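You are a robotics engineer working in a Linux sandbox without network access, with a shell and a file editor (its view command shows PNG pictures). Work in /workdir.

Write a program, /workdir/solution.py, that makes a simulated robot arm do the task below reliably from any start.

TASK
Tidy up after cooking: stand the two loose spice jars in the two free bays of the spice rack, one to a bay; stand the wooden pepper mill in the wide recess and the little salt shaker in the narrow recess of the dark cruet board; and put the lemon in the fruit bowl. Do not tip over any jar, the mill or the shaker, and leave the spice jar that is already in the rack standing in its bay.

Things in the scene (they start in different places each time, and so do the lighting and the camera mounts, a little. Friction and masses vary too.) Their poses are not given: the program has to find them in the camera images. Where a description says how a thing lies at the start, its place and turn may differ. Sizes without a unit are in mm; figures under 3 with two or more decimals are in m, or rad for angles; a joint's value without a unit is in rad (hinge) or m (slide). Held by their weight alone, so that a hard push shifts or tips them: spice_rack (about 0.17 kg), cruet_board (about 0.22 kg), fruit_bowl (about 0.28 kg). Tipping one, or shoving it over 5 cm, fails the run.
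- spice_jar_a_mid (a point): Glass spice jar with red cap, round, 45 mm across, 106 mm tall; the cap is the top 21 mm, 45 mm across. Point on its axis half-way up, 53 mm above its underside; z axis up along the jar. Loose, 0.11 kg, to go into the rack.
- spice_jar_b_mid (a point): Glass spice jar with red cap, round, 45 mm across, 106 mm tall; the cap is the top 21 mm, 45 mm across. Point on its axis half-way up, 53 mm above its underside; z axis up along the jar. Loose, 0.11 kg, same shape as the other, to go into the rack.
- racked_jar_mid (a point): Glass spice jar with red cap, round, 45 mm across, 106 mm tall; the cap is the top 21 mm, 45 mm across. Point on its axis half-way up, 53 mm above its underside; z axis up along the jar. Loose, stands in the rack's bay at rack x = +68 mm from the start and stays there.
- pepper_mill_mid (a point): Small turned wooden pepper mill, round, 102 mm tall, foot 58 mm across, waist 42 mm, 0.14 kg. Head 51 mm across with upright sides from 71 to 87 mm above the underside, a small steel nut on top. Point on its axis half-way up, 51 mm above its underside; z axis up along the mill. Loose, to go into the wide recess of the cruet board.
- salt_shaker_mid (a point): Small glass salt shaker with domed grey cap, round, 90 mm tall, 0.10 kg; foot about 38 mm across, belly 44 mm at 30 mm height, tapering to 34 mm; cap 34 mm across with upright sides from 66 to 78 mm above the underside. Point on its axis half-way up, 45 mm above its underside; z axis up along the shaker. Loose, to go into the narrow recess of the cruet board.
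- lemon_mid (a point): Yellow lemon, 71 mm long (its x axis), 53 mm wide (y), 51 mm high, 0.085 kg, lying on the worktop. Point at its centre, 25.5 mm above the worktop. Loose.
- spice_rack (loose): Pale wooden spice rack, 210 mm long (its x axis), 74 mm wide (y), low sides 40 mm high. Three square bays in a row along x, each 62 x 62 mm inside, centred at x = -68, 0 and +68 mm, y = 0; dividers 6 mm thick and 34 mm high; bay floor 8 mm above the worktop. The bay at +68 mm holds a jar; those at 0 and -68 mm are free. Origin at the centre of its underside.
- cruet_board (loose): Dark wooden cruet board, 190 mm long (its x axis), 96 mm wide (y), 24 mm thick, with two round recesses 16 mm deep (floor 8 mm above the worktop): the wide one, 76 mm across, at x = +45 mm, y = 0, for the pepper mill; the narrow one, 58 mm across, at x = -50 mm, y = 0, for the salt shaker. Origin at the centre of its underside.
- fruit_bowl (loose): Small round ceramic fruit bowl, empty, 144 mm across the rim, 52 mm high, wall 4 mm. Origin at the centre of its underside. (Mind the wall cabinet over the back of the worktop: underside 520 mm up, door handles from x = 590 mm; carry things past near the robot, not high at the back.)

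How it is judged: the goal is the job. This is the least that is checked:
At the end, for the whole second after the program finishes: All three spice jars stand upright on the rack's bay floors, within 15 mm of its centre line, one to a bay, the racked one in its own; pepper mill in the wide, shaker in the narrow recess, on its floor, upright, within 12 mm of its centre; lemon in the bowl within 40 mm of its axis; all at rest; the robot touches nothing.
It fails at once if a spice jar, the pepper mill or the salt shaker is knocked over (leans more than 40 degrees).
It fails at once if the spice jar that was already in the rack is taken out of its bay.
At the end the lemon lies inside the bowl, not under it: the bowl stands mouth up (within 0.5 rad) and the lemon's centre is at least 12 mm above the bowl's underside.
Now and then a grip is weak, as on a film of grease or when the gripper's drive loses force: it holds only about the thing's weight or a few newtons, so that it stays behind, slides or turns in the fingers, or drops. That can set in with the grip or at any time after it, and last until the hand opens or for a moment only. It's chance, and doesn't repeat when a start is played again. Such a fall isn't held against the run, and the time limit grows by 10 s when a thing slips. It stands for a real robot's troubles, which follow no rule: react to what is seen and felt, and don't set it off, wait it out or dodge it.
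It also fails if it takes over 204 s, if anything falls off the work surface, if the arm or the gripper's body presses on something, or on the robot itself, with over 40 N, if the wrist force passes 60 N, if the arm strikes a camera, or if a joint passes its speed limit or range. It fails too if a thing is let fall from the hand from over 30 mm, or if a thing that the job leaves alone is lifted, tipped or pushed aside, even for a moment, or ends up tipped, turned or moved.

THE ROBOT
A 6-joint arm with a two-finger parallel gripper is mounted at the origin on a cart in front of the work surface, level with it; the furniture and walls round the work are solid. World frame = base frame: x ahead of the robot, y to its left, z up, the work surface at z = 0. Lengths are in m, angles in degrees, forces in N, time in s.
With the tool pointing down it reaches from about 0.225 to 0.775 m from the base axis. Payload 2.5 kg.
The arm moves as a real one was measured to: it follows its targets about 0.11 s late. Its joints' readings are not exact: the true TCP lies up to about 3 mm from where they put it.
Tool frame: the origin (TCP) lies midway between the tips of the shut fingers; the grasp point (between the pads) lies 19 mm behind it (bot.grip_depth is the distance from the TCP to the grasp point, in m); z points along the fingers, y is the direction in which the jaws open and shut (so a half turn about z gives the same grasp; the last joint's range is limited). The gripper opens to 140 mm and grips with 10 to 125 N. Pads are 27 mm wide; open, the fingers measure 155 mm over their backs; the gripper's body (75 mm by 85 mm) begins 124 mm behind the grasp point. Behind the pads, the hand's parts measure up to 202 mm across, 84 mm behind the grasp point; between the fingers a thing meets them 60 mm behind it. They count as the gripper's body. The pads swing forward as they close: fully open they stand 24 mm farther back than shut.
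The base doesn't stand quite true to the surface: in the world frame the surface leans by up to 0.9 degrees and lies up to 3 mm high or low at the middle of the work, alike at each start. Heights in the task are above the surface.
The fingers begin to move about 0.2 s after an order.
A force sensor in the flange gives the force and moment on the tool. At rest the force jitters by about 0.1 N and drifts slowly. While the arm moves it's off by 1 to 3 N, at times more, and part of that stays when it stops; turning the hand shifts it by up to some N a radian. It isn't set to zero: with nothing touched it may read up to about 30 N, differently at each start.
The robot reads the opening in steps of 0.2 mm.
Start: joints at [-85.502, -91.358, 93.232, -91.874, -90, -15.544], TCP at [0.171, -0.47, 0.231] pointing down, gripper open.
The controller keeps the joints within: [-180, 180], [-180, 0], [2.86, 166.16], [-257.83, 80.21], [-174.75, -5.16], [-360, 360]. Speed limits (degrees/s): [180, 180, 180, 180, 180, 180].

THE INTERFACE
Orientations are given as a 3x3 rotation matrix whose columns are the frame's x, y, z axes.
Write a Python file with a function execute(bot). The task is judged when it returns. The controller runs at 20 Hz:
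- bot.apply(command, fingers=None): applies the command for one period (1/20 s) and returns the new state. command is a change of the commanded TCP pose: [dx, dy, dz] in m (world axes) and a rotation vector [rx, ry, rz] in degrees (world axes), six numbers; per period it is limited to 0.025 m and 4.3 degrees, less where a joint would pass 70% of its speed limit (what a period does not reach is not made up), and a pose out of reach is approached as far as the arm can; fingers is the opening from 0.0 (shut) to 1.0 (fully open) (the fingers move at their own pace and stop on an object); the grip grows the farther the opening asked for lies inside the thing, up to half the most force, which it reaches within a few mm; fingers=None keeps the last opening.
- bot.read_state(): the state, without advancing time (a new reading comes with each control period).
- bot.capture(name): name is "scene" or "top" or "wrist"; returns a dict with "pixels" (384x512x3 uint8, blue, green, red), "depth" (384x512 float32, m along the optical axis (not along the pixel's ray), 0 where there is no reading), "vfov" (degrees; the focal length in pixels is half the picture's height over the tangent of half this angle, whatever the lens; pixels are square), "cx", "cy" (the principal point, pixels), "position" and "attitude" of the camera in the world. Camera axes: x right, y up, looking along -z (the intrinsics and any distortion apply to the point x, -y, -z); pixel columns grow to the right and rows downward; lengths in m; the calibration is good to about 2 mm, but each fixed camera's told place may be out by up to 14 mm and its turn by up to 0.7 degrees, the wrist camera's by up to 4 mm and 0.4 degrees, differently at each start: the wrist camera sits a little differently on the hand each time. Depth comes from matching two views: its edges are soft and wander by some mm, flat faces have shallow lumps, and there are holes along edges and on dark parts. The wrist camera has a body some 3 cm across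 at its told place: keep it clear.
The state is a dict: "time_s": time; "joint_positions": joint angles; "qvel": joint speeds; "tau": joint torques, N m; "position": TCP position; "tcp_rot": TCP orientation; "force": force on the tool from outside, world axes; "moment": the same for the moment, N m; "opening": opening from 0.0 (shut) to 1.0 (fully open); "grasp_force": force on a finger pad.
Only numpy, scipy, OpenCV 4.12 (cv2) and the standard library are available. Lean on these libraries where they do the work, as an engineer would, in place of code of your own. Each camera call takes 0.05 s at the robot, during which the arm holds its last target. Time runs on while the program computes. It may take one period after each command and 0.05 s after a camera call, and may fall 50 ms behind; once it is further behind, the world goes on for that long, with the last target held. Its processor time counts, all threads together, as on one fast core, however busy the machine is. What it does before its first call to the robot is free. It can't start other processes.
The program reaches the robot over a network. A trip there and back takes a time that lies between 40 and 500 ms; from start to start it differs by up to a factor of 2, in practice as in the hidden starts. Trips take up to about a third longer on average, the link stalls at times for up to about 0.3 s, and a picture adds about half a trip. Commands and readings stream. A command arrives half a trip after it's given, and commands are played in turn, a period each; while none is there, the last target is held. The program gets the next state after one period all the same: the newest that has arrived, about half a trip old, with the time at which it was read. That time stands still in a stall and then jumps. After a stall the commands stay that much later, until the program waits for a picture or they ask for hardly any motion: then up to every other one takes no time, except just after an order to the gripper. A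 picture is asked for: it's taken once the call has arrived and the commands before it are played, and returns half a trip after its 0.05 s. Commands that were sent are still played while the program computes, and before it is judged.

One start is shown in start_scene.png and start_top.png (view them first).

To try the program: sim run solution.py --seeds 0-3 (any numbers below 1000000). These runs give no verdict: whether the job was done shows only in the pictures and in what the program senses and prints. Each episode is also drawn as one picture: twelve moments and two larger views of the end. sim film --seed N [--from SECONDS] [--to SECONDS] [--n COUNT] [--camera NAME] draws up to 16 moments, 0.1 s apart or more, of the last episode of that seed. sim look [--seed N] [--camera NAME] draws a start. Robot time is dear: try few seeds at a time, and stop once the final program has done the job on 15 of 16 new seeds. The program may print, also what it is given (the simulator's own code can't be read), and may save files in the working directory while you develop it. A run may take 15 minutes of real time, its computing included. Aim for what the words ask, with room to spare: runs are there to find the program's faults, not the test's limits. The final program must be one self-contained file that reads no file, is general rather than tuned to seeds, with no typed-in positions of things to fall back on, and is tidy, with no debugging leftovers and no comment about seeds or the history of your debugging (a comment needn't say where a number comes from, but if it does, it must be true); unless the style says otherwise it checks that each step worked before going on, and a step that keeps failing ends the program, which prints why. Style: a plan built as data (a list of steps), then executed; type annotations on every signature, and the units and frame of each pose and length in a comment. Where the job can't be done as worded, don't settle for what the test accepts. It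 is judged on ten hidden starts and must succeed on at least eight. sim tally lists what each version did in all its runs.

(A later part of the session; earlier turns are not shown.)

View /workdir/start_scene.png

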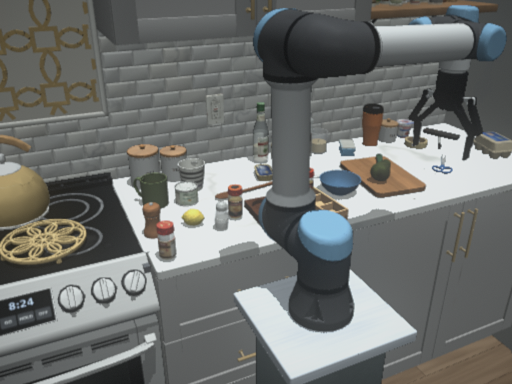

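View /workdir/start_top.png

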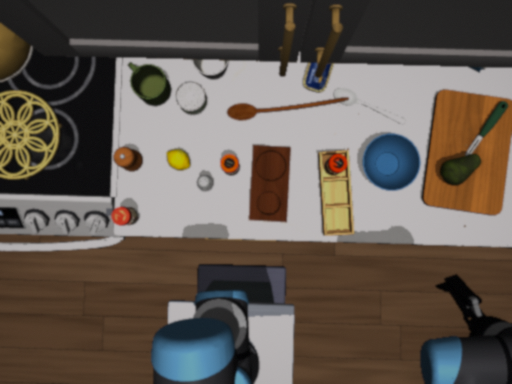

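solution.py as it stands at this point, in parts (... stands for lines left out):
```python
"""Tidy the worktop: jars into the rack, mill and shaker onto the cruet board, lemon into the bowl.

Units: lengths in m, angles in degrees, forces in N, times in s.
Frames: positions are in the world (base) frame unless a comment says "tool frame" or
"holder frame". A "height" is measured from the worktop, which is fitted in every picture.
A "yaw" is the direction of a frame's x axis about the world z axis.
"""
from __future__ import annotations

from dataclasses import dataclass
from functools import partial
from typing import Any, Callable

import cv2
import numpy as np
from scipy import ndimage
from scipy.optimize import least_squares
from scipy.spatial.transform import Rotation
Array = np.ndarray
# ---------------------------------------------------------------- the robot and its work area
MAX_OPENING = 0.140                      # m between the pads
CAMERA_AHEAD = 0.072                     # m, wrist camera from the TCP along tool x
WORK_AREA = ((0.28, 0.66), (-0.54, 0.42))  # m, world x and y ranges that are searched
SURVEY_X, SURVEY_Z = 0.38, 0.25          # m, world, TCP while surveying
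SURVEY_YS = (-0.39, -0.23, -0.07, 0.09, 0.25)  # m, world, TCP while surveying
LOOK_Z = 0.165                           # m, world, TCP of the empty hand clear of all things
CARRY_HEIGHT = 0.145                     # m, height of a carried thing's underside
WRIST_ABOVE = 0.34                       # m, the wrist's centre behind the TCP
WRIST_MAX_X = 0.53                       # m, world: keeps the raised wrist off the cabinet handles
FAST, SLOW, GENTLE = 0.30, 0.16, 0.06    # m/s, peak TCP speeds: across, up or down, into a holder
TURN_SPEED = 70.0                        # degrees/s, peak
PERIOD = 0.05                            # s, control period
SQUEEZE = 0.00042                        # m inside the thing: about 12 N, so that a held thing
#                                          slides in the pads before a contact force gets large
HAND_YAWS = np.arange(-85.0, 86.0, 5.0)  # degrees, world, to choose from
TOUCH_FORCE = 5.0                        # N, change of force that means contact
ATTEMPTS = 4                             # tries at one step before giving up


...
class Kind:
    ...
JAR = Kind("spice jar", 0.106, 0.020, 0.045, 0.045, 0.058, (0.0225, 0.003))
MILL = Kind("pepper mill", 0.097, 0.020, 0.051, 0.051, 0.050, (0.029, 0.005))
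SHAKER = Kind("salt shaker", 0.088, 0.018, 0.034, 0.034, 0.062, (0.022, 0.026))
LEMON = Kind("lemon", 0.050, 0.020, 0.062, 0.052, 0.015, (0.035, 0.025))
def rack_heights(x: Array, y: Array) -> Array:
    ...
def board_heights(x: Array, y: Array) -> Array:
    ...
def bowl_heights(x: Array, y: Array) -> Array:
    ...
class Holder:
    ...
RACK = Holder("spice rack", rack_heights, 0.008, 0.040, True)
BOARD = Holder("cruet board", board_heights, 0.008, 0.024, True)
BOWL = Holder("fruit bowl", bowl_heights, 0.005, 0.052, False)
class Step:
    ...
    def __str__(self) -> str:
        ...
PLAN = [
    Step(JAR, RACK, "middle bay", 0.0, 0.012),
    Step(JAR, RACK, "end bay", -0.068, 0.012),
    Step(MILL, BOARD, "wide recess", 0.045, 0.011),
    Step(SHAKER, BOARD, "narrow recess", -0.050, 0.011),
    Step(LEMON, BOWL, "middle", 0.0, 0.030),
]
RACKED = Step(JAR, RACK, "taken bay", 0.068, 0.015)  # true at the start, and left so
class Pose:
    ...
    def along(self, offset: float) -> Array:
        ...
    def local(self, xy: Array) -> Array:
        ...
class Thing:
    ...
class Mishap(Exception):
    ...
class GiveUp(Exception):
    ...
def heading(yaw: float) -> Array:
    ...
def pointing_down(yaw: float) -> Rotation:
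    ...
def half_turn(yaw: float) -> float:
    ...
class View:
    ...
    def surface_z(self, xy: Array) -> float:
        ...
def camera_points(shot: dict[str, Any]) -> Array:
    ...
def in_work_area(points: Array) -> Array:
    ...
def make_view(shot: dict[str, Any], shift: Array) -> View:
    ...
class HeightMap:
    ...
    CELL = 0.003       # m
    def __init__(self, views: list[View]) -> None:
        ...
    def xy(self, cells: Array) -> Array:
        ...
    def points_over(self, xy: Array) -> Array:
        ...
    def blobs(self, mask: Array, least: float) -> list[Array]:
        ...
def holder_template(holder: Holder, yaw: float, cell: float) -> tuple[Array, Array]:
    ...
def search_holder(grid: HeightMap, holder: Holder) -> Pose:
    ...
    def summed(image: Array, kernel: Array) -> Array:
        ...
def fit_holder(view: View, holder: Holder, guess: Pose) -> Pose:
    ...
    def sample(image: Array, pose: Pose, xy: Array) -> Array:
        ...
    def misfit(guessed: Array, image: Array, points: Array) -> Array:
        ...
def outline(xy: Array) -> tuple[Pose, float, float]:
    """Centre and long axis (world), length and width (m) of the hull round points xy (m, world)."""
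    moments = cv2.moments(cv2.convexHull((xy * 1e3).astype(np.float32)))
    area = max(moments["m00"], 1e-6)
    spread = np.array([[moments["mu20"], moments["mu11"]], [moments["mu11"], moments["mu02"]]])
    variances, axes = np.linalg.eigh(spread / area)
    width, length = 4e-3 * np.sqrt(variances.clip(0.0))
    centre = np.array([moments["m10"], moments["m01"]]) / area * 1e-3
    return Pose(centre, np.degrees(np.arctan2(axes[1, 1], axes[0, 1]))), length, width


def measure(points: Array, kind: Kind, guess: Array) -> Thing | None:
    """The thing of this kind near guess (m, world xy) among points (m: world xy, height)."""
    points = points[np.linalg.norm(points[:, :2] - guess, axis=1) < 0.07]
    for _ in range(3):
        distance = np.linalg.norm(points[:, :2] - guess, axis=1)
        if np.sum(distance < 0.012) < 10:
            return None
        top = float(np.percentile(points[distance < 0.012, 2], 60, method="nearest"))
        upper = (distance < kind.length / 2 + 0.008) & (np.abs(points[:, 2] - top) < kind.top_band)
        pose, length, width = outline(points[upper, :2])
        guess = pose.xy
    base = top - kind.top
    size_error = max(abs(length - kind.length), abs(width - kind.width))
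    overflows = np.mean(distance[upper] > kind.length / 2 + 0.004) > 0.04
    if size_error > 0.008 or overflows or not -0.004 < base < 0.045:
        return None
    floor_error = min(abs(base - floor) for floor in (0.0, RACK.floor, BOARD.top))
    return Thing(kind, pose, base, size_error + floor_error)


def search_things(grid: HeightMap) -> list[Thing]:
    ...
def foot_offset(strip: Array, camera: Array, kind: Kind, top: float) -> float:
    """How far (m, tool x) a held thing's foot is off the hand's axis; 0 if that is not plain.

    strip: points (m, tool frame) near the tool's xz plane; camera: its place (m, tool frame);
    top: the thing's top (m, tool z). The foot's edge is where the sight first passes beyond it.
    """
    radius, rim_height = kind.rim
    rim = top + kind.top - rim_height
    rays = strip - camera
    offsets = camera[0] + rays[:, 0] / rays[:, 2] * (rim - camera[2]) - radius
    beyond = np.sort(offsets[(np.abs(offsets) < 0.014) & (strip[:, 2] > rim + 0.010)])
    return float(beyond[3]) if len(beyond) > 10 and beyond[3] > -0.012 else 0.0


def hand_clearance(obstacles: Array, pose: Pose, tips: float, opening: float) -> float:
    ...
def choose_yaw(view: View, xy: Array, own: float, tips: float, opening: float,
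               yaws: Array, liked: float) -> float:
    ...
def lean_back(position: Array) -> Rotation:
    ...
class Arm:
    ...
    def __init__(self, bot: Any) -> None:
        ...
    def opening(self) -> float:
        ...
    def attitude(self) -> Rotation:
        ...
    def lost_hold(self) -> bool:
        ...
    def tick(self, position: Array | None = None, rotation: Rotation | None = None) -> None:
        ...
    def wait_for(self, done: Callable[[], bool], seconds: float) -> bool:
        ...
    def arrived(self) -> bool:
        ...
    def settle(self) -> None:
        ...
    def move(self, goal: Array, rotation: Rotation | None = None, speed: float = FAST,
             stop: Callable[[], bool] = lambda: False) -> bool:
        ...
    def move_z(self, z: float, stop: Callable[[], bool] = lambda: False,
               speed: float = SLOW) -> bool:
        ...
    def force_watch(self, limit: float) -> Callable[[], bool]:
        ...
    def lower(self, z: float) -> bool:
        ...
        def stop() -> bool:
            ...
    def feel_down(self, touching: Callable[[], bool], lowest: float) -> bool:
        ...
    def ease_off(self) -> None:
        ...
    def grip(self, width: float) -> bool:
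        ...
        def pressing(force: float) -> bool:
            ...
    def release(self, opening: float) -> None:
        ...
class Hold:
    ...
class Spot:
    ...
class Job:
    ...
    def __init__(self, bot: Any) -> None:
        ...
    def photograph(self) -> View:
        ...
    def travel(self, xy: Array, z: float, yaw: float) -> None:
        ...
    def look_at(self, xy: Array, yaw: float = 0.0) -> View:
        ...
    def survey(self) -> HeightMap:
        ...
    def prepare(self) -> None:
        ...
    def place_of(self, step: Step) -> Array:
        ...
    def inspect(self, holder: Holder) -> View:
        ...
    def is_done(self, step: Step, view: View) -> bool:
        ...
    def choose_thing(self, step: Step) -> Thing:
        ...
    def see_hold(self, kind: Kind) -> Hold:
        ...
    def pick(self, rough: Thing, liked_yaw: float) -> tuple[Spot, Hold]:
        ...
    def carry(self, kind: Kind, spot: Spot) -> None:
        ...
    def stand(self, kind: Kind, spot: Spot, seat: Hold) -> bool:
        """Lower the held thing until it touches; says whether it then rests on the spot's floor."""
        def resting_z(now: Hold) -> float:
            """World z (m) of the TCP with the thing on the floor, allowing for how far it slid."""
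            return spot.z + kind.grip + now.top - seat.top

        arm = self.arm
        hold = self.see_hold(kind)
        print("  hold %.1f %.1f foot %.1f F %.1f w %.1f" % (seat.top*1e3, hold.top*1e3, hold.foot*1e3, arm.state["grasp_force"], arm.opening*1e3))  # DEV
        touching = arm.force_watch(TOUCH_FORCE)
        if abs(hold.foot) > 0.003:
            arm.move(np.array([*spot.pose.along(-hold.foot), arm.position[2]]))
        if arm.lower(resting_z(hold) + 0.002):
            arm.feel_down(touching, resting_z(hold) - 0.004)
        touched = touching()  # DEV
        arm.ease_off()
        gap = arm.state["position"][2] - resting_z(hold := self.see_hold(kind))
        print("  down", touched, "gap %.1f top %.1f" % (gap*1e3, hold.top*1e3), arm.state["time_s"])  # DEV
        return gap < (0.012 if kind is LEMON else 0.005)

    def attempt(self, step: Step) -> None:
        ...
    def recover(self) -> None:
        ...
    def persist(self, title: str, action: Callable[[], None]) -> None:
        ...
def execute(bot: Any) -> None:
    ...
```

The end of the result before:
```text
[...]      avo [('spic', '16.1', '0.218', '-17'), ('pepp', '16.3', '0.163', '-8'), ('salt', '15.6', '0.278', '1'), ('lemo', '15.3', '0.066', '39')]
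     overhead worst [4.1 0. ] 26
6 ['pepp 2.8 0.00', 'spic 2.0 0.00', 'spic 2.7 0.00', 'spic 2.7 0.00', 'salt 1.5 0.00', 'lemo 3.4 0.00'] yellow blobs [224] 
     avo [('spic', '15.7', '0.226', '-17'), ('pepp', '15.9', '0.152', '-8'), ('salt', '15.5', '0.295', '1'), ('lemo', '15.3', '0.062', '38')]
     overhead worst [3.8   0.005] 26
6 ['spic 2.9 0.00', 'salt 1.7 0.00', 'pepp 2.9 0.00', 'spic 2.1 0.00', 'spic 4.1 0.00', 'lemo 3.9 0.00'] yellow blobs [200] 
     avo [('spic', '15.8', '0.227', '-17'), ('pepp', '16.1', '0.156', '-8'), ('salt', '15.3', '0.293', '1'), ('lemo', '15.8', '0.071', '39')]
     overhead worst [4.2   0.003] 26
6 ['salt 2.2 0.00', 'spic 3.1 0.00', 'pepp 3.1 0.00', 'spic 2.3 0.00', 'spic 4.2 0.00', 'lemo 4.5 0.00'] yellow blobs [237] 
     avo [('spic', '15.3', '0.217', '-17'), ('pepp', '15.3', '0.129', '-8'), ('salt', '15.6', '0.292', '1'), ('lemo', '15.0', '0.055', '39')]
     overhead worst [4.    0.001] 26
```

```bash
cd /workdir; sed -i '/overflows = /d; s/size_error > 0.008 or overflows or/size_error > 0.009 or/' solution.py; cp solution.py dev/verbose.py; sed -i '/# DEV$/d; s/resting_z(hold := self.see_hold(kind))/resting_z(self.see_hold(kind))/' solution.py
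(cat dev/verbose.py dev/inject.py; echo "MODES={3:'stay',4:'slide',6:'low',7:'late'}") > dev/inj.py; sim run dev/inj.py --seeds 17 | grep -v match; awk 'length>101{print FILENAME": "FNR}' solution.py; sed -n '395,$p' solution.py
```

```text
seed 17: ran (157.74 s, 0.95 s of it while the program computed)
  peaks (forces smoothed over 0.04 s; joint_speed as a share of its limit): {'wrist_N': 18.99, 'joint_speed': 0.43}
  printed:
    17 s: finding the things: done
    [-0.0027  0.0009  0.    ] [('spice', [0.489, -0.059], 0.0), ('cruet', [0.464, -0.395], 0.0), ('fruit', [0.498, -0.254], 0.0)] [('pepp', [0.421, 0.2]), ('spic', [0.432, 0.074]), ('salt', [0.515, 0.146]), ('spic', [0.522, 0.066]), ('spic', [0.563, -0.058]), ('lemo', [0.487, 0.255])]
      hold -48.7 -48.6 foot -2.0 F 10.1 w 44.2
      down True gap -0.1 top -48.6 31.9583
      [end of grip 1 None ]
      seen [-0.2 -0.1] 8.9
    34 s: spice jar in the middle bay of the spice rack: done
      hold -48.6 -48.6 foot -1.0 F 9.5 w 44.2
      down True gap -0.1 top -48.6 47.15
      [end of grip 2 None ]
      seen [-1.7  0.2] 8.8
    49 s: spice jar in the end bay of the spice rack: done
    61 s: pepper mill in the wide recess of the cruet board: the pepper mill slipped out of the hand
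      [end of grip 3 stay ]
      hold -47.1 -35.1 foot -0.6 F 9.7 w 50.0
      down True gap 0.4 top -35.1 87.8917
      [end of grip 4 slide ]
      seen [0.3 0.4] 8.7
    91 s: pepper mill in the wide recess of the cruet board: done
      hold -25.9 -25.8 foot -1.3 F 10.0 w 32.0
      down True gap -0.1 top -25.7 107.4333
      [end of grip 5 None ]
      seen [-0.2  0.8] 8.3
    110 s: salt shaker in the narrow recess of the cruet board: done
    121 s: lemon in the middle of the fruit bowl: the lemon slipped out of the hand
      [end of grip 6 low ]
      hold -34.9 -34.9 foot 0.0 F 9.9 w 51.1
      down True gap -0.3 top -31.3 146.675
      [end of grip 7 late ]
      seen [-2.9 -0. ] 5.4
    150 s: lemon in the middle of the fruit bowl: done
      seen [-0.6 -0.4] 8.9
    151 s: checking the spice jar in the middle bay of the spice rack: done
      seen [-1.9 -0.2] 8.9
    152 s: checking the spice jar in the end bay of the spice rack: done
      seen [0.3 0.3] 8.7
    154 s: checking the pepper mill in the wide recess of the cruet board: done
      seen [0.5 0.8] 8.2
    154 s: checking the salt shaker in the narrow recess of the cruet board: done
      seen [-2.4 -0.3] 5.3
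    156 s: checking the lemon in the middle of the fruit bowl: done
seed 17 drawn, picture: /workdir/pics/film_24_17.png
1 run
solution.py: 485
    return float(np.sort(np.append(np.min(gaps, axis=0), [1.0] * 3))[2])  # two strays are let by


def choose_yaw(view: View, xy: Array, own: float, tips: float, opening: float,
               yaws: Array, liked: float) -> float:
    """The hand's yaw (degrees) among yaws with most room at xy (m, world), near liked if free.

    Points within own (m) of xy belong to the thing itself; tips and opening as for hand_clearance.
    """
    distance = np.linalg.norm(view.points[:, :2] - xy, axis=1)
    obstacles = view.points[(distance > own) & (distance < 0.12) & (view.points[:, 2] > 0.010)][::2]
    room = np.array([hand_clearance(obstacles, Pose(xy, yaw), tips, opening) for yaw in yaws])
    best = int(np.argmax(room.clip(max=0.018) - 4e-5 * np.abs(yaws - liked)))
    if room[best] < 0.002:
        raise Mishap("there is no room for the fingers")
    return float(yaws[best])


# ---------------------------------------------------------------- moving
def lean_back(position: Array) -> Rotation:
    """Lean (world) that keeps the wrist in front of the wall cabinet, for a TCP at position (m).

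    There is none near the robot, nor low down, where the wrist passes under the cabinet.
    """
    excess = max(position[0] - WRIST_MAX_X, 0.0) * np.clip((position[2] - 0.105) / 0.04, 0.0, 1.0)
    return Rotation.from_rotvec([0.0, -np.arcsin(excess / WRIST_ABOVE), 0.0])


class Arm:
    """The arm and gripper: keeps the commanded pose, and waits out the link's delay."""

    def __init__(self, bot: Any) -> None:
        self.bot = bot
        self.state = bot.read_state()
        self.position = np.array(self.state["position"])                # m, world, commanded TCP
        self.rotation = Rotation.from_matrix(self.state["tcp_rot"])     # world, commanded, less lean
        self.fingers = MAX_OPENING                                      # m, commanded opening
        self.gripping = False
        self.gripped_width = 0.0                                        # m, of the thing held

    @property
    def opening(self) -> float:
        """Measured distance (m) between the pads."""
        return self.state["opening"] * MAX_OPENING

    @property
    def attitude(self) -> Rotation:
        """Commanded orientation (world) of the tool, with its lean."""
        return lean_back(self.position) * self.rotation

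    def lost_hold(self) -> bool:
        """Whether the fingers have closed on nothing where they had a thing."""
        return (self.gripping and self.state["grasp_force"] < 0.5
                and self.opening < self.gripped_width - 0.0003)

    def tick(self, position: Array | None = None, rotation: Rotation | None = None) -> None:
        """Command a TCP pose (m, world) for one period; what is not given is held."""
        position = self.position if position is None else position
        rotation = self.rotation if rotation is None else rotation
        if self.gripping:
            self.fingers = max(min(self.fingers, self.opening - SQUEEZE), self.gripped_width - 0.003)
        turn = (lean_back(position) * rotation * self.attitude.inv()).as_rotvec(degrees=True)
        self.state = self.bot.apply([*(position - self.position), *turn],
                                    self.fingers / MAX_OPENING)
        self.position, self.rotation = position, rotation

    def wait_for(self, done: Callable[[], bool], seconds: float) -> bool:
        """Hold still until done() or for seconds at most; says whether it came true."""
        for _ in range(round(seconds / PERIOD)):
            if done():
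                return True
            self.tick()
        return done()

    def arrived(self) -> bool:
        """Whether the arm is seen at rest at the commanded pose."""
        turn = Rotation.from_matrix(self.state["tcp_rot"]) * self.attitude.inv()
        return (np.linalg.norm(self.state["position"] - self.position) < 0.001
                and turn.magnitude() < 0.005 and np.abs(self.state["qvel"]).max() < 0.6)

    def settle(self) -> None:
        """Wait for the arm to catch up."""
        if not self.wait_for(self.arrived, 2.0):
            self.position = np.array(self.state["position"])
            self.rotation = (lean_back(self.position).inv()
                             * Rotation.from_matrix(self.state["tcp_rot"]))
            raise Mishap("the arm did not get where it was sent")

    def move(self, goal: Array, rotation: Rotation | None = None, speed: float = FAST,
             stop: Callable[[], bool] = lambda: False) -> bool:
        """Go straight to goal (m, world TCP) at speed (m/s) at most; False if stop() cut it short."""
        start, first = self.position, self.rotation
        path = np.asarray(goal) - start
        turn = ((first if rotation is None else rotation) * first.inv()).as_rotvec(degrees=True)
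        length = np.linalg.norm(path)
        seconds = max(np.pi / 2 * max(length / speed, np.linalg.norm(turn) / TURN_SPEED),
                      2.2 * np.sqrt(length))
        for share in np.linspace(0.0, 1.0, int(seconds / PERIOD) + 2)[1:]:
            if stop():
                return False
            eased = (1 - np.cos(np.pi * share)) / 2
            self.tick(start + eased * path, Rotation.from_rotvec(eased * turn, degrees=True) * first)
        return True

    def move_z(self, z: float, stop: Callable[[], bool] = lambda: False,
               speed: float = SLOW) -> bool:
        """Go straight up or down to z (m, world) at speed (m/s); False if stop() cut it short."""
        return self.move(np.array([*self.position[:2], z]), speed=speed, stop=stop)

    def force_watch(self, limit: float) -> Callable[[], bool]:
        """A test of whether the upward force on the tool has risen by limit (N) since now."""
        before = self.state["force"][2]
        return lambda: self.state["force"][2] - before > limit

    def lower(self, z: float) -> bool:
        """From rest, go down to z (m, world) unless something is met; says whether it got there."""
        touching = self.force_watch(TOUCH_FORCE + 3.0)

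        def stop() -> bool:
            return touching() or self.lost_hold()

        if self.move_z(z, stop, GENTLE if self.gripping else SLOW):
            self.wait_for(lambda: stop() or self.arrived(), 2.0)
        return not stop()

    def feel_down(self, touching: Callable[[], bool], lowest: float) -> bool:
        """Creep down until touching(), not below lowest (m, world z); says whether it touched.

        The command never leads the measured TCP by much, which bounds the force at any delay.
        """
        for _ in range(round(8.0 / PERIOD)):
            if touching() or self.position[2] <= lowest:
                break
            z = max(self.position[2] - 0.0004, self.state["position"][2] - 0.0011)
            self.tick(np.array([*self.position[:2], min(z, self.position[2])]))
        return touching()

    def ease_off(self) -> None:
        """Take the load off a contact by commanding the height at which the TCP came to rest."""
        self.wait_for(lambda: np.abs(self.state["qvel"]).max() < 0.6, 1.0)
        self.move_z(max(self.position[2], self.state["position"][2]))

    def grip(self, width: float) -> bool:
        """Close lightly on a thing about width (m) across; opens again unless the grip is firm."""
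        def pressing(force: float) -> bool:
            return self.state["grasp_force"] > force

        before = self.fingers
        for opening in np.arange(width - 0.001, width - 0.010, -0.001):
            self.fingers = opening
            self.wait_for(lambda: pressing(1.5) or self.opening < self.fingers + 0.0002, 1.5)
            if pressing(1.5):
                self.gripping, self.gripped_width = True, self.opening
                if self.wait_for(lambda: pressing(8.5), 3.0):
                    self.gripped_width = self.opening
                    return True
                break
        self.release(before)
        return False

    def release(self, opening: float) -> None:
        """Open the fingers to opening (m) and wait until they have."""
        self.gripping = False
        self.fingers = opening
        if not self.wait_for(lambda: self.opening > opening - 0.002, 2.5):
            raise GiveUp("the fingers do not open")


# ---------------------------------------------------------------- the job
@dataclass(frozen=True)
class Hold:
    """Where a thing sits in the hand, as the wrist camera shows it. Lengths in m, tool frame."""
    top: float         # its top along z
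    foot: float        # the centre of its underside along x


@dataclass(frozen=True)
class Spot:
    """Where a thing stands, or is to."""
    pose: Pose         # its centre, and the hand's yaw there
    z: float           # m, world z of the floor under it


class Job:
    """Carries out the steps of a plan, and keeps what is known of the scene."""

    def __init__(self, bot: Any) -> None:
        self.arm = Arm(bot)
        self.camera_shift = np.zeros(3)            # m, tool frame: true less told camera place
        self.holders: dict[Holder, Pose] = {}
        self.things: list[Thing] = []

    # -- looking
    def photograph(self) -> View:
        """The view from where the hand is."""
        self.arm.settle()
        return make_view(self.arm.bot.capture("wrist"), self.arm.attitude.apply(self.camera_shift))

    def travel(self, xy: Array, z: float, yaw: float) -> None:
        """Bring the TCP to xy, z (m, world) at yaw (degrees), keeping above all things."""
        if self.arm.position[2] < LOOK_Z - 0.001:
            self.arm.move_z(LOOK_Z)
        self.arm.move(np.array([*xy, z]), pointing_down(yaw))

    def look_at(self, xy: Array, yaw: float = 0.0) -> View:
        """The view from straight above xy (m, world), the hand at yaw (degrees)."""
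        tcp = xy - CAMERA_AHEAD * heading(yaw)
        self.travel(np.array([min(tcp[0], WRIST_MAX_X), tcp[1]]), LOOK_Z, yaw)
        return self.photograph()

    def survey(self) -> HeightMap:
        """Look along the whole work area and list the things on it."""
        views = []
        for y in SURVEY_YS if self.arm.position[1] < 0 else SURVEY_YS[::-1]:
            self.travel(np.array([SURVEY_X, y]), SURVEY_Z, 0.0)
            views.append(self.photograph())
        grid = HeightMap(views)
        self.things = search_things(grid)
        return grid

    def prepare(self) -> None:
        """Find everything, and find the wrist camera's offset from two opposite views of a thing."""
        self.arm.fingers = 0.075
        grid = self.survey()
        self.holders = {holder: search_holder(grid, holder) for holder in (RACK, BOARD, BOWL)}
        upright = [thing for thing in self.things if thing.kind is not LEMON]
        if not upright:
            raise Mishap("no jar, mill or shaker is to be seen")
        mark = min(upright, key=lambda thing: np.linalg.norm(thing.pose.xy - self.arm.position[:2]))
        yaws = (-88.0, 88.0)
        seen = [measure(self.look_at(mark.pose.xy, yaw).points, mark.kind, mark.pose.xy)
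                for yaw in yaws]
        if None in seen:
            raise Mishap(f"the {mark.kind.name} is not where it was")
        first, second = (pointing_down(yaw).as_matrix()[:2, :2] for yaw in yaws)
        self.camera_shift[:2] += np.linalg.solve(first - second, seen[1].pose.xy - seen[0].pose.xy)

    def place_of(self, step: Step) -> Array:
        """World xy (m) of a step's place."""
        return self.holders[step.holder].along(step.offset)

    def inspect(self, holder: Holder) -> View:
        """Look at a holder and bring its pose up to date."""
        view = self.look_at(self.holders[holder].xy)
        self.holders[holder] = fit_holder(view, holder, self.holders[holder])
        return view

    def is_done(self, step: Step, view: View) -> bool:
        """Whether the view shows the step's thing on the floor of its place."""
        thing = measure(view.points, step.kind, self.place_of(step))
        return (thing is not None
                and np.linalg.norm(thing.pose.xy - self.place_of(step)) < step.tolerance
                and abs(thing.base - step.holder.floor) < (0.012 if step.kind is LEMON else 0.005))

    def choose_thing(self, step: Step) -> Thing:
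        """A thing of the step's kind outside the other places: the nearest of the best fitting."""
        taken = [self.place_of(other) for other in [*PLAN, RACKED]
                 if other.kind is step.kind and other is not step]
        free = [thing for thing in self.things if thing.kind is step.kind
                and all(np.linalg.norm(thing.pose.xy - xy) > 0.025 for xy in taken)]
        if not free:
            raise Mishap(f"no loose {step.kind.name} is to be seen")
        best = min(thing.mismatch for thing in free)
        return min((thing for thing in free if thing.mismatch < best + 0.004),
                   key=lambda thing: np.linalg.norm(thing.pose.xy - self.place_of(step)))

    def see_hold(self, kind: Kind) -> Hold:
        """How the thing sits in the hand."""
        shot = self.arm.bot.capture("wrist")
        self.arm.tick()
        to_tool = self.arm.attitude.as_matrix()
        camera = (shot["position"] - self.arm.state["position"]) @ to_tool + self.camera_shift
        points = (camera_points(shot)[shot["depth"] > 0] - shot["position"]) @ to_tool + camera
        points = points[np.abs(points[:, 1]) < 0.008]
        crown = points[(np.abs(points[:, 0]) < 0.014) & (np.abs(points[:, 2] + 0.035) < 0.05), 2]
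        if len(crown) < 30 or self.arm.lost_hold():
            raise Mishap(f"the {kind.name} is not in the hand")
        top = float(np.median(crown))
        return Hold(top, 0.0 if kind is LEMON else foot_offset(points, camera, kind, top))

    # -- handling
    def pick(self, rough: Thing, liked_yaw: float) -> tuple[Spot, Hold]:
        """Grip a thing, near liked_yaw (degrees) if free to. Returns where it stood and its seat."""
        arm, kind = self.arm, rough.kind
        view = self.look_at(rough.pose.xy)
        thing = measure(view.points, kind, rough.pose.xy)
        if thing is None:
            raise Mishap(f"the {kind.name} is not where it was")
        xy = thing.pose.xy
        if kind is LEMON:
            own, yaws = 0.041, half_turn(thing.pose.yaw + np.arange(-10.0, 11.0, 5.0))
            liked_yaw = half_turn(thing.pose.yaw)
        else:
            own, yaws = kind.rim[0] + 0.007, HAND_YAWS
        base = thing.base if thing.base > 0.004 else 0.0
        arm.fingers = kind.width + 0.022
        yaw = choose_yaw(view, xy, own, base + kind.grip, arm.fingers, yaws, liked_yaw)
        spot = Spot(Pose(xy, yaw), view.surface_z(xy) + base)
        self.travel(xy, LOOK_Z, yaw)
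        arm.settle()
        if not arm.lower(spot.z + kind.grip):
            raise Mishap(f"the fingers met something on the way down to the {kind.name}")
        if not arm.grip(kind.width):
            raise Mishap(f"the fingers got no firm grip on the {kind.name}")
        self.things = [other for other in self.things if other is not rough]
        return spot, self.see_hold(kind)

    def carry(self, kind: Kind, spot: Spot) -> None:
        """Take the held thing up, across, and down to just short of spot.

        The fingertips stop above where its top would be, should it have fallen there.
        """
        arm = self.arm
        z = CARRY_HEIGHT + kind.grip
        there = False
        while not there:  # again if the hold faltered but was not lost
            there = (arm.move_z(z, arm.lost_hold)
                     and arm.move(np.array([*spot.pose.xy, z]), pointing_down(spot.pose.yaw),
                                  stop=arm.lost_hold)
                     and arm.move_z(spot.z + kind.top + 0.005, arm.lost_hold))
            arm.wait_for(arm.arrived, 1.5)
            if arm.lost_hold():
                raise Mishap(f"the {kind.name} slipped out of the hand")

    def stand(self, kind: Kind, spot: Spot, seat: Hold) -> bool:
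        """Lower the held thing until it touches; says whether it then rests on the spot's floor."""
        def resting_z(now: Hold) -> float:
            """World z (m) of the TCP with the thing on the floor, allowing for how far it slid."""
            return spot.z + kind.grip + now.top - seat.top

        arm = self.arm
        hold = self.see_hold(kind)
        touching = arm.force_watch(TOUCH_FORCE)
        if abs(hold.foot) > 0.003:
            arm.move(np.array([*spot.pose.along(-hold.foot), arm.position[2]]))
        if arm.lower(resting_z(hold) + 0.002):
            arm.feel_down(touching, resting_z(hold) - 0.004)
        arm.ease_off()
        gap = arm.state["position"][2] - resting_z(self.see_hold(kind))
        return gap < (0.012 if kind is LEMON else 0.005)

    def attempt(self, step: Step) -> None:
        """One try at a step, ending with a look at the result."""
        view = self.inspect(step.holder)
        if self.is_done(step, view):
            return
        kind, xy = step.kind, self.place_of(step)
        spread = 0.010 if kind is LEMON else 0.018  # m, how far the fingers open to let go
        yaw = choose_yaw(view, xy, 0.060 if kind is LEMON else 0.030, step.holder.floor + kind.grip,
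                         kind.width + spread, HAND_YAWS, half_turn(self.holders[step.holder].yaw))
        target = Spot(Pose(xy, yaw), view.surface_z(xy) + step.holder.floor)
        origin, seat = self.pick(self.choose_thing(step), yaw)
        self.carry(kind, target)
        if not self.stand(kind, target, seat):
            self.carry(kind, origin)
            self.stand(kind, origin, seat)
            raise Mishap(f"the {kind.name} did not go down into the {step.place}, and was put back")
        self.arm.release(self.arm.opening + spread)
        if not self.is_done(step, self.inspect(step.holder)):
            raise Mishap(f"the {kind.name} does not stand in the {step.place}")

    def recover(self) -> None:
        """Free the hand and take stock again."""
        if self.arm.gripping:
            self.arm.release(self.arm.gripped_width + 0.018)
        self.survey()

    def persist(self, title: str, action: Callable[[], None]) -> None:
        """Do an action, recovering and trying again after a mishap."""
        for tries in range(ATTEMPTS):
            try:
                if tries:
                    self.recover()
                action()
                print(f"{self.arm.state['time_s']:.0f} s: {title}: done")
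                return
            except Mishap as mishap:
                print(f"{self.arm.state['time_s']:.0f} s: {title}: {mishap}")
        raise GiveUp(f"{title} failed {ATTEMPTS} times")


def execute(bot: Any) -> None:
    """Carry out the plan."""
    job = Job(bot)
    try:
        job.persist("finding the things", job.prepare)
        for step in PLAN:
            job.persist(str(step), partial(job.attempt, step))
        for step in PLAN:  # a later step may have disturbed an earlier one
            job.persist(f"checking the {step}", partial(job.attempt, step))
    except GiveUp as reason:
        print(f"Stopped: {reason}")
```

```bash
cd /workdir; python3 - <<'E'
s=open('solution.py').read()
def rep(a,b):
    global s
    assert s.count(a)==1,a
    s=s.replace(a,b)
rep("CARRY_HEIGHT = 0.145 ","CARRY_HEIGHT = 0.155 ")
rep("about 12 N","about 10 N")
rep('''lowest: float) -> bool:
        """Creep down until touching(), not below lowest (m, world z); says whether it touched.''','''lowest: float) -> None:
        """Creep down until touching(), but not below lowest (m, world z).''')
rep('''min(z, self.position[2])]))
        return touching()
''','''min(z, self.position[2])]))
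''')
rep("for step in PLAN:  # a later","for step in [*PLAN, RACKED]:  # a later")
rep('''"""Go straight to goal (m, world TCP) at speed (m/s) at most; False if stop() cut it short."""''','''"""Go straight to goal (m, world TCP) at peak speed (m/s); False if stop() cut it short."""''')
rep('''    """Centre and long axis (world)''','''    """Centre and long axis (world)''')
rep('''        radius, rim_height''' if False else '''        arm.fingers = kind.width + 0.022
''','''        arm.fingers = kind.width + 0.022  # m
''')
rep("        self.arm.fingers = 0.075\n","        self.arm.fingers = 0.075  # m\n")
rep("        yaws = (-88.0, 88.0)\n","        yaws = (-88.0, 88.0)  # degrees, world: short of a half turn, so the hand turns through 0\n")
rep("        z = CARRY_HEIGHT + kind.grip\n","        z = CARRY_HEIGHT + kind.grip  # m, world, TCP\n")
rep('''        if kind is LEMON:
            own,''','''        if kind is LEMON:  # own: m, the radius that the thing takes up; yaws: degrees, world
            own,''')
rep("base = thing.base if thing.base > 0.004 else 0.0\n","base = thing.base if thing.base > 0.004 else 0.0  # m, height\n")
rep("resting_z(self.see_hold(kind))\n","resting_z(self.see_hold(kind))  # m, under the thing\n")
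rep('''A "yaw" is the direction of a frame's x axis about the world z axis.
''','''A "yaw" is the direction of a frame's x axis about the world z axis.

The wrist camera surveys the worktop, then looks at each holder and thing from straight above.
A thing is gripped lightly, measured again in the hand, and lowered until it is felt to touch.
Each step ends with a look at its result; after a mishap the scene is surveyed anew.
''')
open('solution.py','w').write(s)
E
grep -n "DEV\|seed" solution.py; sim run solution.py --seeds 100-107 | grep -v "checking.*done"
```

```text
seed 100: ran (118.02 s, 0.84 s of it while the program computed)
  peaks (forces smoothed over 0.04 s; joint_speed as a share of its limit): {'wrist_N': 16.31, 'joint_speed': 0.42}
  printed:
    16 s: finding the things: done
    36 s: spice jar in the middle bay of the spice rack: done
    53 s: spice jar in the end bay of the spice rack: done
    71 s: pepper mill in the wide recess of the cruet board: done
    88 s: salt shaker in the narrow recess of the cruet board: done
    109 s: lemon in the middle of the fruit bowl: done
seed 101: ran (119.92 s, 0.86 s of it while the program computed)
  peaks (forces smoothed over 0.04 s; joint_speed as a share of its limit): {'wrist_N': 14.62, 'joint_speed': 0.43}
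  printed:
    16 s: finding the things: done
    38 s: spice jar in the middle bay of the spice rack: done
    57 s: spice jar in the end bay of the spice rack: done
    75 s: pepper mill in the wide recess of the cruet board: done
    93 s: salt shaker in the narrow recess of the cruet board: done
    111 s: lemon in the middle of the fruit bowl: done
seed 102: ran (119.17 s, 0.83 s of it while the program computed)
  peaks (forces smoothed over 0.04 s; joint_speed as a share of its limit): {'wrist_N': 13.98, 'joint_speed': 0.43}
  printed:
    16 s: finding the things: done
    34 s: spice jar in the middle bay of the spice rack: done
    51 s: spice jar in the end bay of the spice rack: done
    71 s: pepper mill in the wide recess of the cruet board: done
    91 s: salt shaker in the narrow recess of the cruet board: done
    110 s: lemon in the middle of the fruit bowl: done
seed 103: ran (119.12 s, 0.86 s of it while the program computed)
  peaks (forces smoothed over 0.04 s; joint_speed as a share of its limit): {'wrist_N': 15.58, 'joint_speed': 0.55}
  printed:
    16 s: finding the things: done
    37 s: spice jar in the middle bay of the spice rack: done
    56 s: spice jar in the end bay of the spice rack: done
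    74 s: pepper mill in the wide recess of the cruet board: done
    91 s: salt shaker in the narrow recess of the cruet board: done
    110 s: lemon in the middle of the fruit bowl: done
seed 104: ran (127.17 s, 0.78 s of it while the program computed)
  peaks (forces smoothed over 0.04 s; joint_speed as a share of its limit): {'wrist_N': 13.76, 'joint_speed': 0.43}
  printed:
    17 s: finding the things: done
    36 s: spice jar in the middle bay of the spice rack: done
    52 s: spice jar in the end bay of the spice rack: done
    75 s: pepper mill in the wide recess of the cruet board: done
    96 s: salt shaker in the narrow recess of the cruet board: done
    117 s: lemon in the middle of the fruit bowl: done
seed 105: ran (110.54 s, 0.78 s of it while the program computed)
  peaks (forces smoothed over 0.04 s; joint_speed as a share of its limit): {'wrist_N': 17.03, 'joint_speed': 0.43}
  printed:
    15 s: finding the things: done
    33 s: spice jar in the middle bay of the spice rack: done
    49 s: spice jar in the end bay of the spice rack: done
    67 s: pepper mill in the wide recess of the cruet board: done
    81 s: salt shaker in the narrow recess of the cruet board: done
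    102 s: lemon in the middle of the fruit bowl: done
seed 106: ran (119.41 s, 0.85 s of it while the program computed)
  peaks (forces smoothed over 0.04 s; joint_speed as a share of its limit): {'wrist_N': 15.2, 'joint_speed': 0.43}
  printed:
    16 s: finding the things: done
    37 s: spice jar in the middle bay of the spice rack: done
    54 s: spice jar in the end bay of the spice rack: done
    73 s: pepper mill in the wide recess of the cruet board: done
    90 s: salt shaker in the narrow recess of the cruet board: done
    110 s: lemon in the middle of the fruit bowl: done
seed 107: ran (130.97 s, 0.85 s of it while the program computed)
  peaks (forces smoothed over 0.04 s; joint_speed as a share of its limit): {'wrist_N': 13.98, 'joint_speed': 0.42}
  printed:
    17 s: finding the things: done
    39 s: spice jar in the middle bay of the spice rack: done
    60 s: spice jar in the end bay of the spice rack: done
    81 s: pepper mill in the wide recess of the cruet board: done
    100 s: salt shaker in the narrow recess of the cruet board: done
    121 s: lemon in the middle of the fruit bowl: done
seed 100 drawn, picture: /workdir/pics/film_32_100.png
seed 101 drawn, picture: /workdir/pics/film_32_101.png
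seed 102 drawn, picture: /workdir/pics/film_32_102.png
seed 103 drawn, picture: /workdir/pics/film_32_103.png
seed 104 drawn, picture: /workdir/pics/film_32_104.png
seed 105 drawn, picture: /workdir/pics/film_32_105.png
seed 106 drawn, picture: /workdir/pics/film_32_106.png
seed 107 drawn, picture: /workdir/pics/film_32_107.png
8 run
```

```bash
cd /workdir; sim run solution.py --seeds 108-115 > dev/out.txt; grep -v ": done" dev/out.txt; grep -c ": done" dev/out.txt; python3 -c "
import cv2,glob,numpy as np
I=[cv2.resize(cv2.imread(sorted(glob.glob(f'pics/film_*_{s}.png'))[-1])[675:,:600][:330],(400,220),interpolation=cv2.INTER_AREA) for s in range(100,116)]
J=[cv2.imread(sorted(glob.glob(f'pics/film_*_{s}.png'))[-1])[675:,600:][80:300,130:530] for s in range(100,116)]
cv2.imwrite('m.png',np.vstack([np.hstack([I[k],J[k],I[k+1],J[k+1]]) for k in range(0,16,2)]))"; sim tally
```

View /workdir/m.png

```text
seed 108: ran (130.21 s, 0.88 s of it while the program computed)
  peaks (forces smoothed over 0.04 s; joint_speed as a share of its limit): {'wrist_N': 15.22, 'joint_speed': 0.43}
  printed:
seed 109: ran (128.39 s, 0.82 s of it while the program computed)
  peaks (forces smoothed over 0.04 s; joint_speed as a share of its limit): {'wrist_N': 15.59, 'joint_speed': 0.42}
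  printed:
seed 110: ran (126.49 s, 0.79 s of it while the program computed)
  peaks (forces smoothed over 0.04 s; joint_speed as a share of its limit): {'wrist_N': 14.7, 'joint_speed': 0.42}
  printed:
seed 111: ran (124.21 s, 0.82 s of it while the program computed)
  peaks (forces smoothed over 0.04 s; joint_speed as a share of its limit): {'wrist_N': 14.81, 'joint_speed': 0.43}
  printed:
seed 112: ran (121.09 s, 0.8 s of it while the program computed)
  peaks (forces smoothed over 0.04 s; joint_speed as a share of its limit): {'wrist_N': 13.87, 'joint_speed': 0.43}
  printed:
seed 113: ran (123.62 s, 0.86 s of it while the program computed)
  peaks (forces smoothed over 0.04 s; joint_speed as a share of its limit): {'wrist_N': 13.72, 'joint_speed': 0.42}
  printed:
seed 114: ran (119.57 s, 0.8 s of it while the program computed)
  peaks (forces smoothed over 0.04 s; joint_speed as a share of its limit): {'wrist_N': 14.88, 'joint_speed': 0.42}
  printed:
seed 115: ran (116.8 s, 0.83 s of it while the program computed)
  peaks (forces smoothed over 0.04 s; joint_speed as a share of its limit): {'wrist_N': 14.37, 'joint_speed': 0.43}
  printed:
seed 108 drawn, picture: /workdir/pics/film_40_108.png
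seed 109 drawn, picture: /workdir/pics/film_40_109.png
seed 110 drawn, picture: /workdir/pics/film_40_110.png
seed 111 drawn, picture: /workdir/pics/film_40_111.png
seed 112 drawn, picture: /workdir/pics/film_40_112.png
seed 113 drawn, picture: /workdir/pics/film_40_113.png
seed 114 drawn, picture: /workdir/pics/film_40_114.png
seed 115 drawn, picture: /workdir/pics/film_40_115.png
8 run
96
version 1, dev/p0.py: 1 runs, on seeds 1; peak wrist force 0 N, highest fall 0 mm, largest shift of a thing to be left alone 0 mm
version 2, dev/p1.py: 1 runs, on seeds 2; peak wrist force 1 N, highest fall 0 mm, largest shift of a thing to be left alone 0 mm
version 3, dev/p2.py: 1 runs, on seeds 2; peak wrist force 58 N, highest fall 0 mm, largest shift of a thing to be left alone 0 mm
version 4, dev/cur.py: 2 runs, on seeds 2-3; peak wrist force 16 N, highest fall 0 mm, largest shift of a thing to be left alone 0 mm
version 5, dev/cur.py: 5 runs, on seeds 4-8; peak wrist force 38 N, highest fall 0 mm, largest shift of a thing to be left alone 0 mm
version 6, dev/cur.py: 10 runs, on seeds 5-14; peak wrist force 16 N, highest fall 0 mm, largest shift of a thing to be left alone 0 mm
version 7, dev/inj.py: 2 runs, on seeds 15-16; peak wrist force 18 N, highest fall 1 mm, largest shift of a thing to be left alone 0 mm
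version 8, dev/inj.py: 1 runs, on seeds 17; peak wrist force 61 N, highest fall 4 mm, largest shift of a thing to be left alone 0 mm
version 9, dev/inj.py: 1 runs, on seeds 17; peak wrist force 19 N, highest fall 9 mm, largest shift of a thing to be left alone 0 mm
version 10, solution.py as it stands: 16 runs, on seeds 100-115; peak wrist force 17 N, highest fall 0 mm, largest shift of a thing to be left alone 0 mm
```

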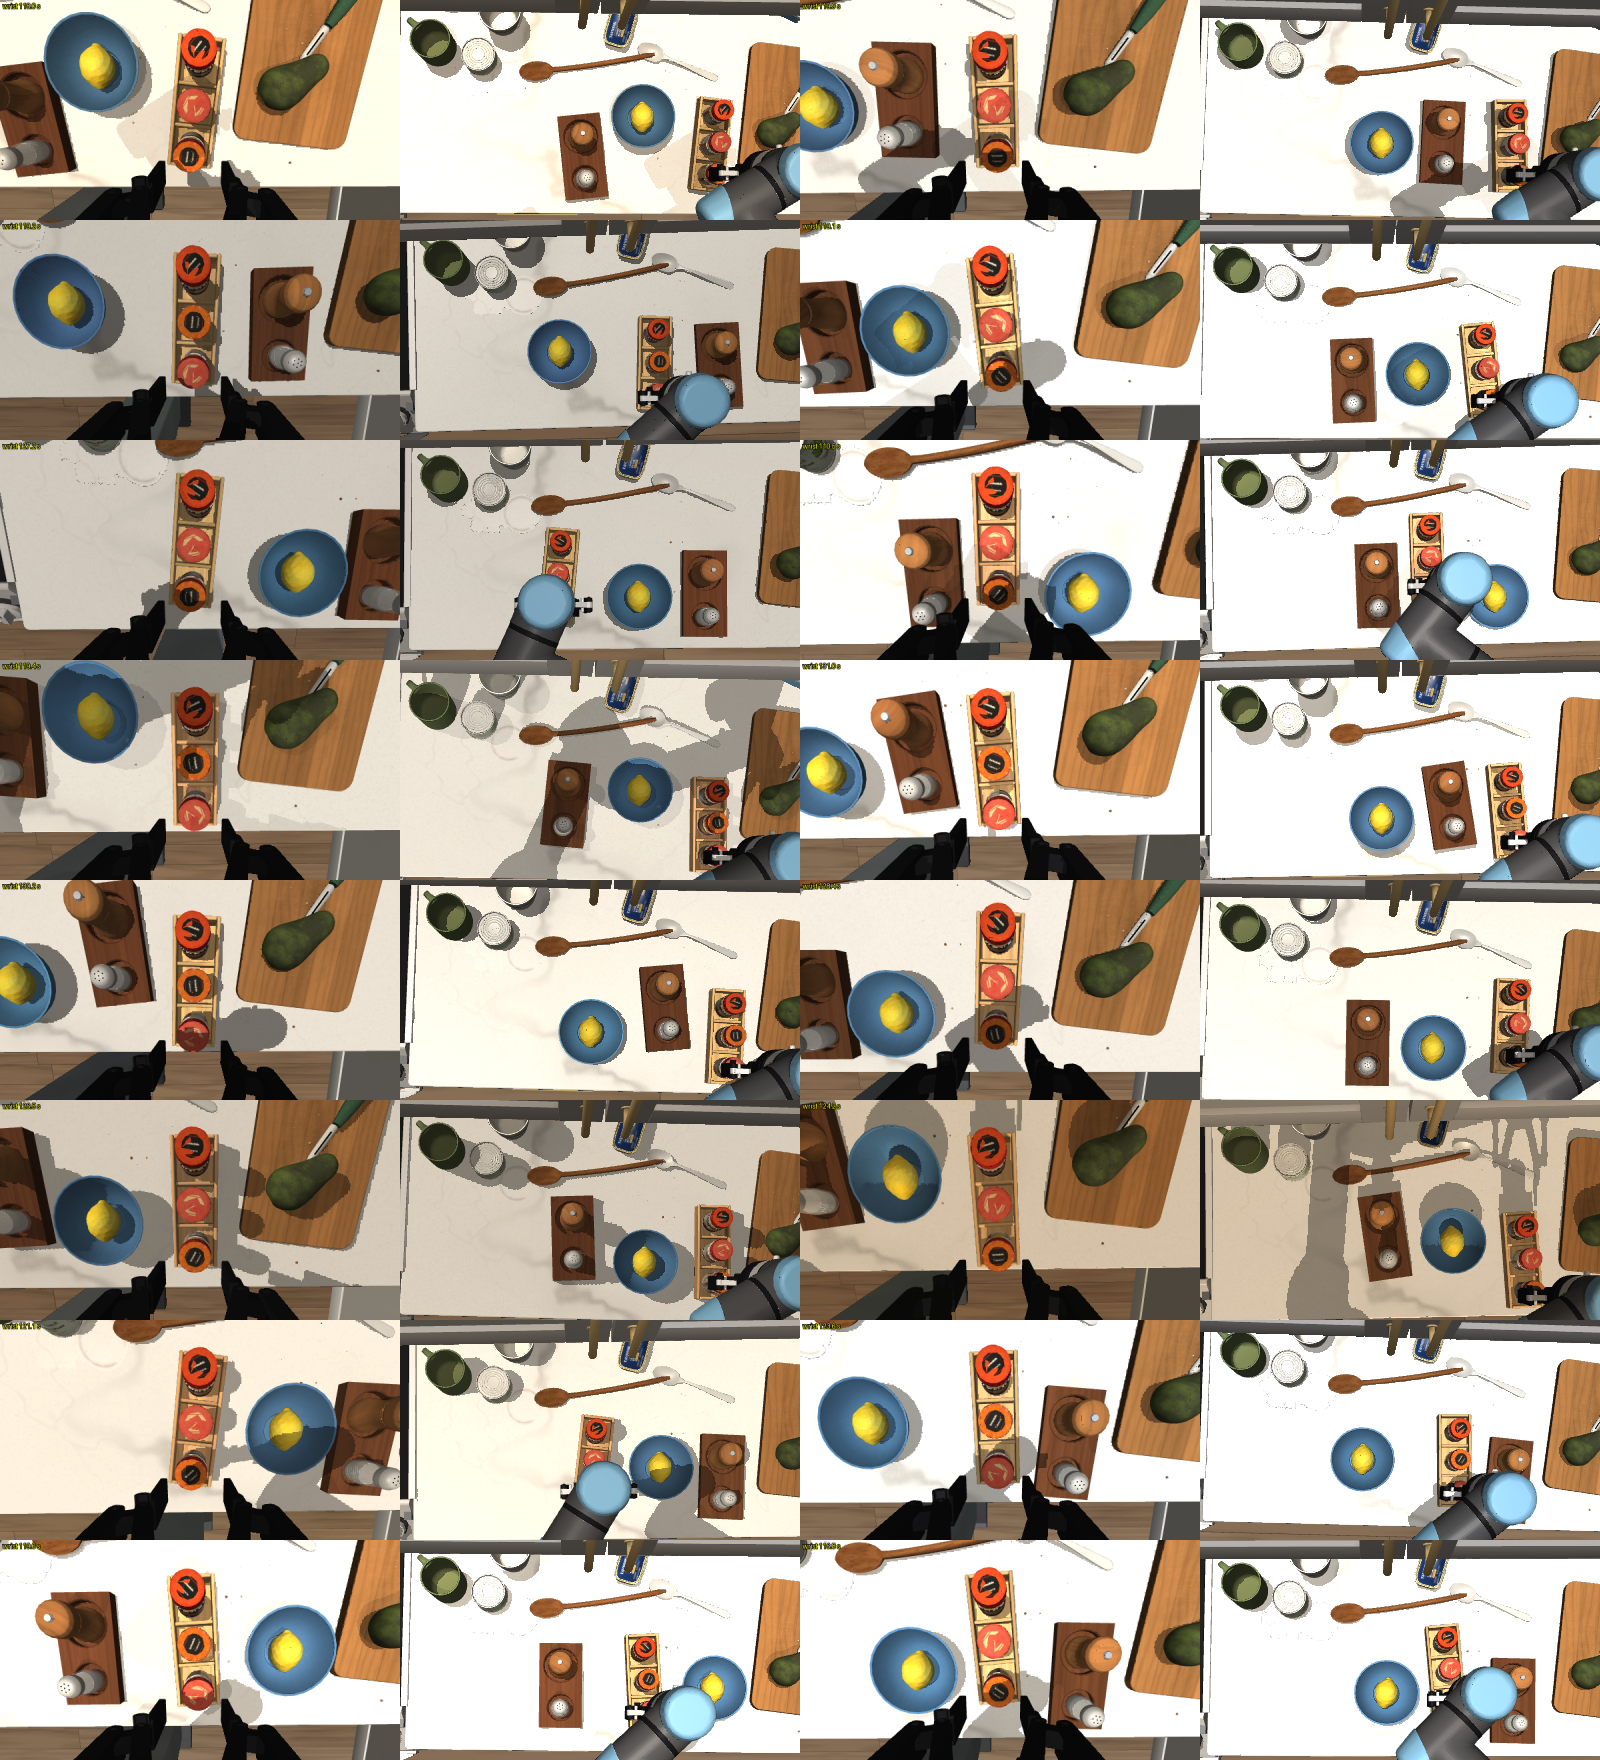

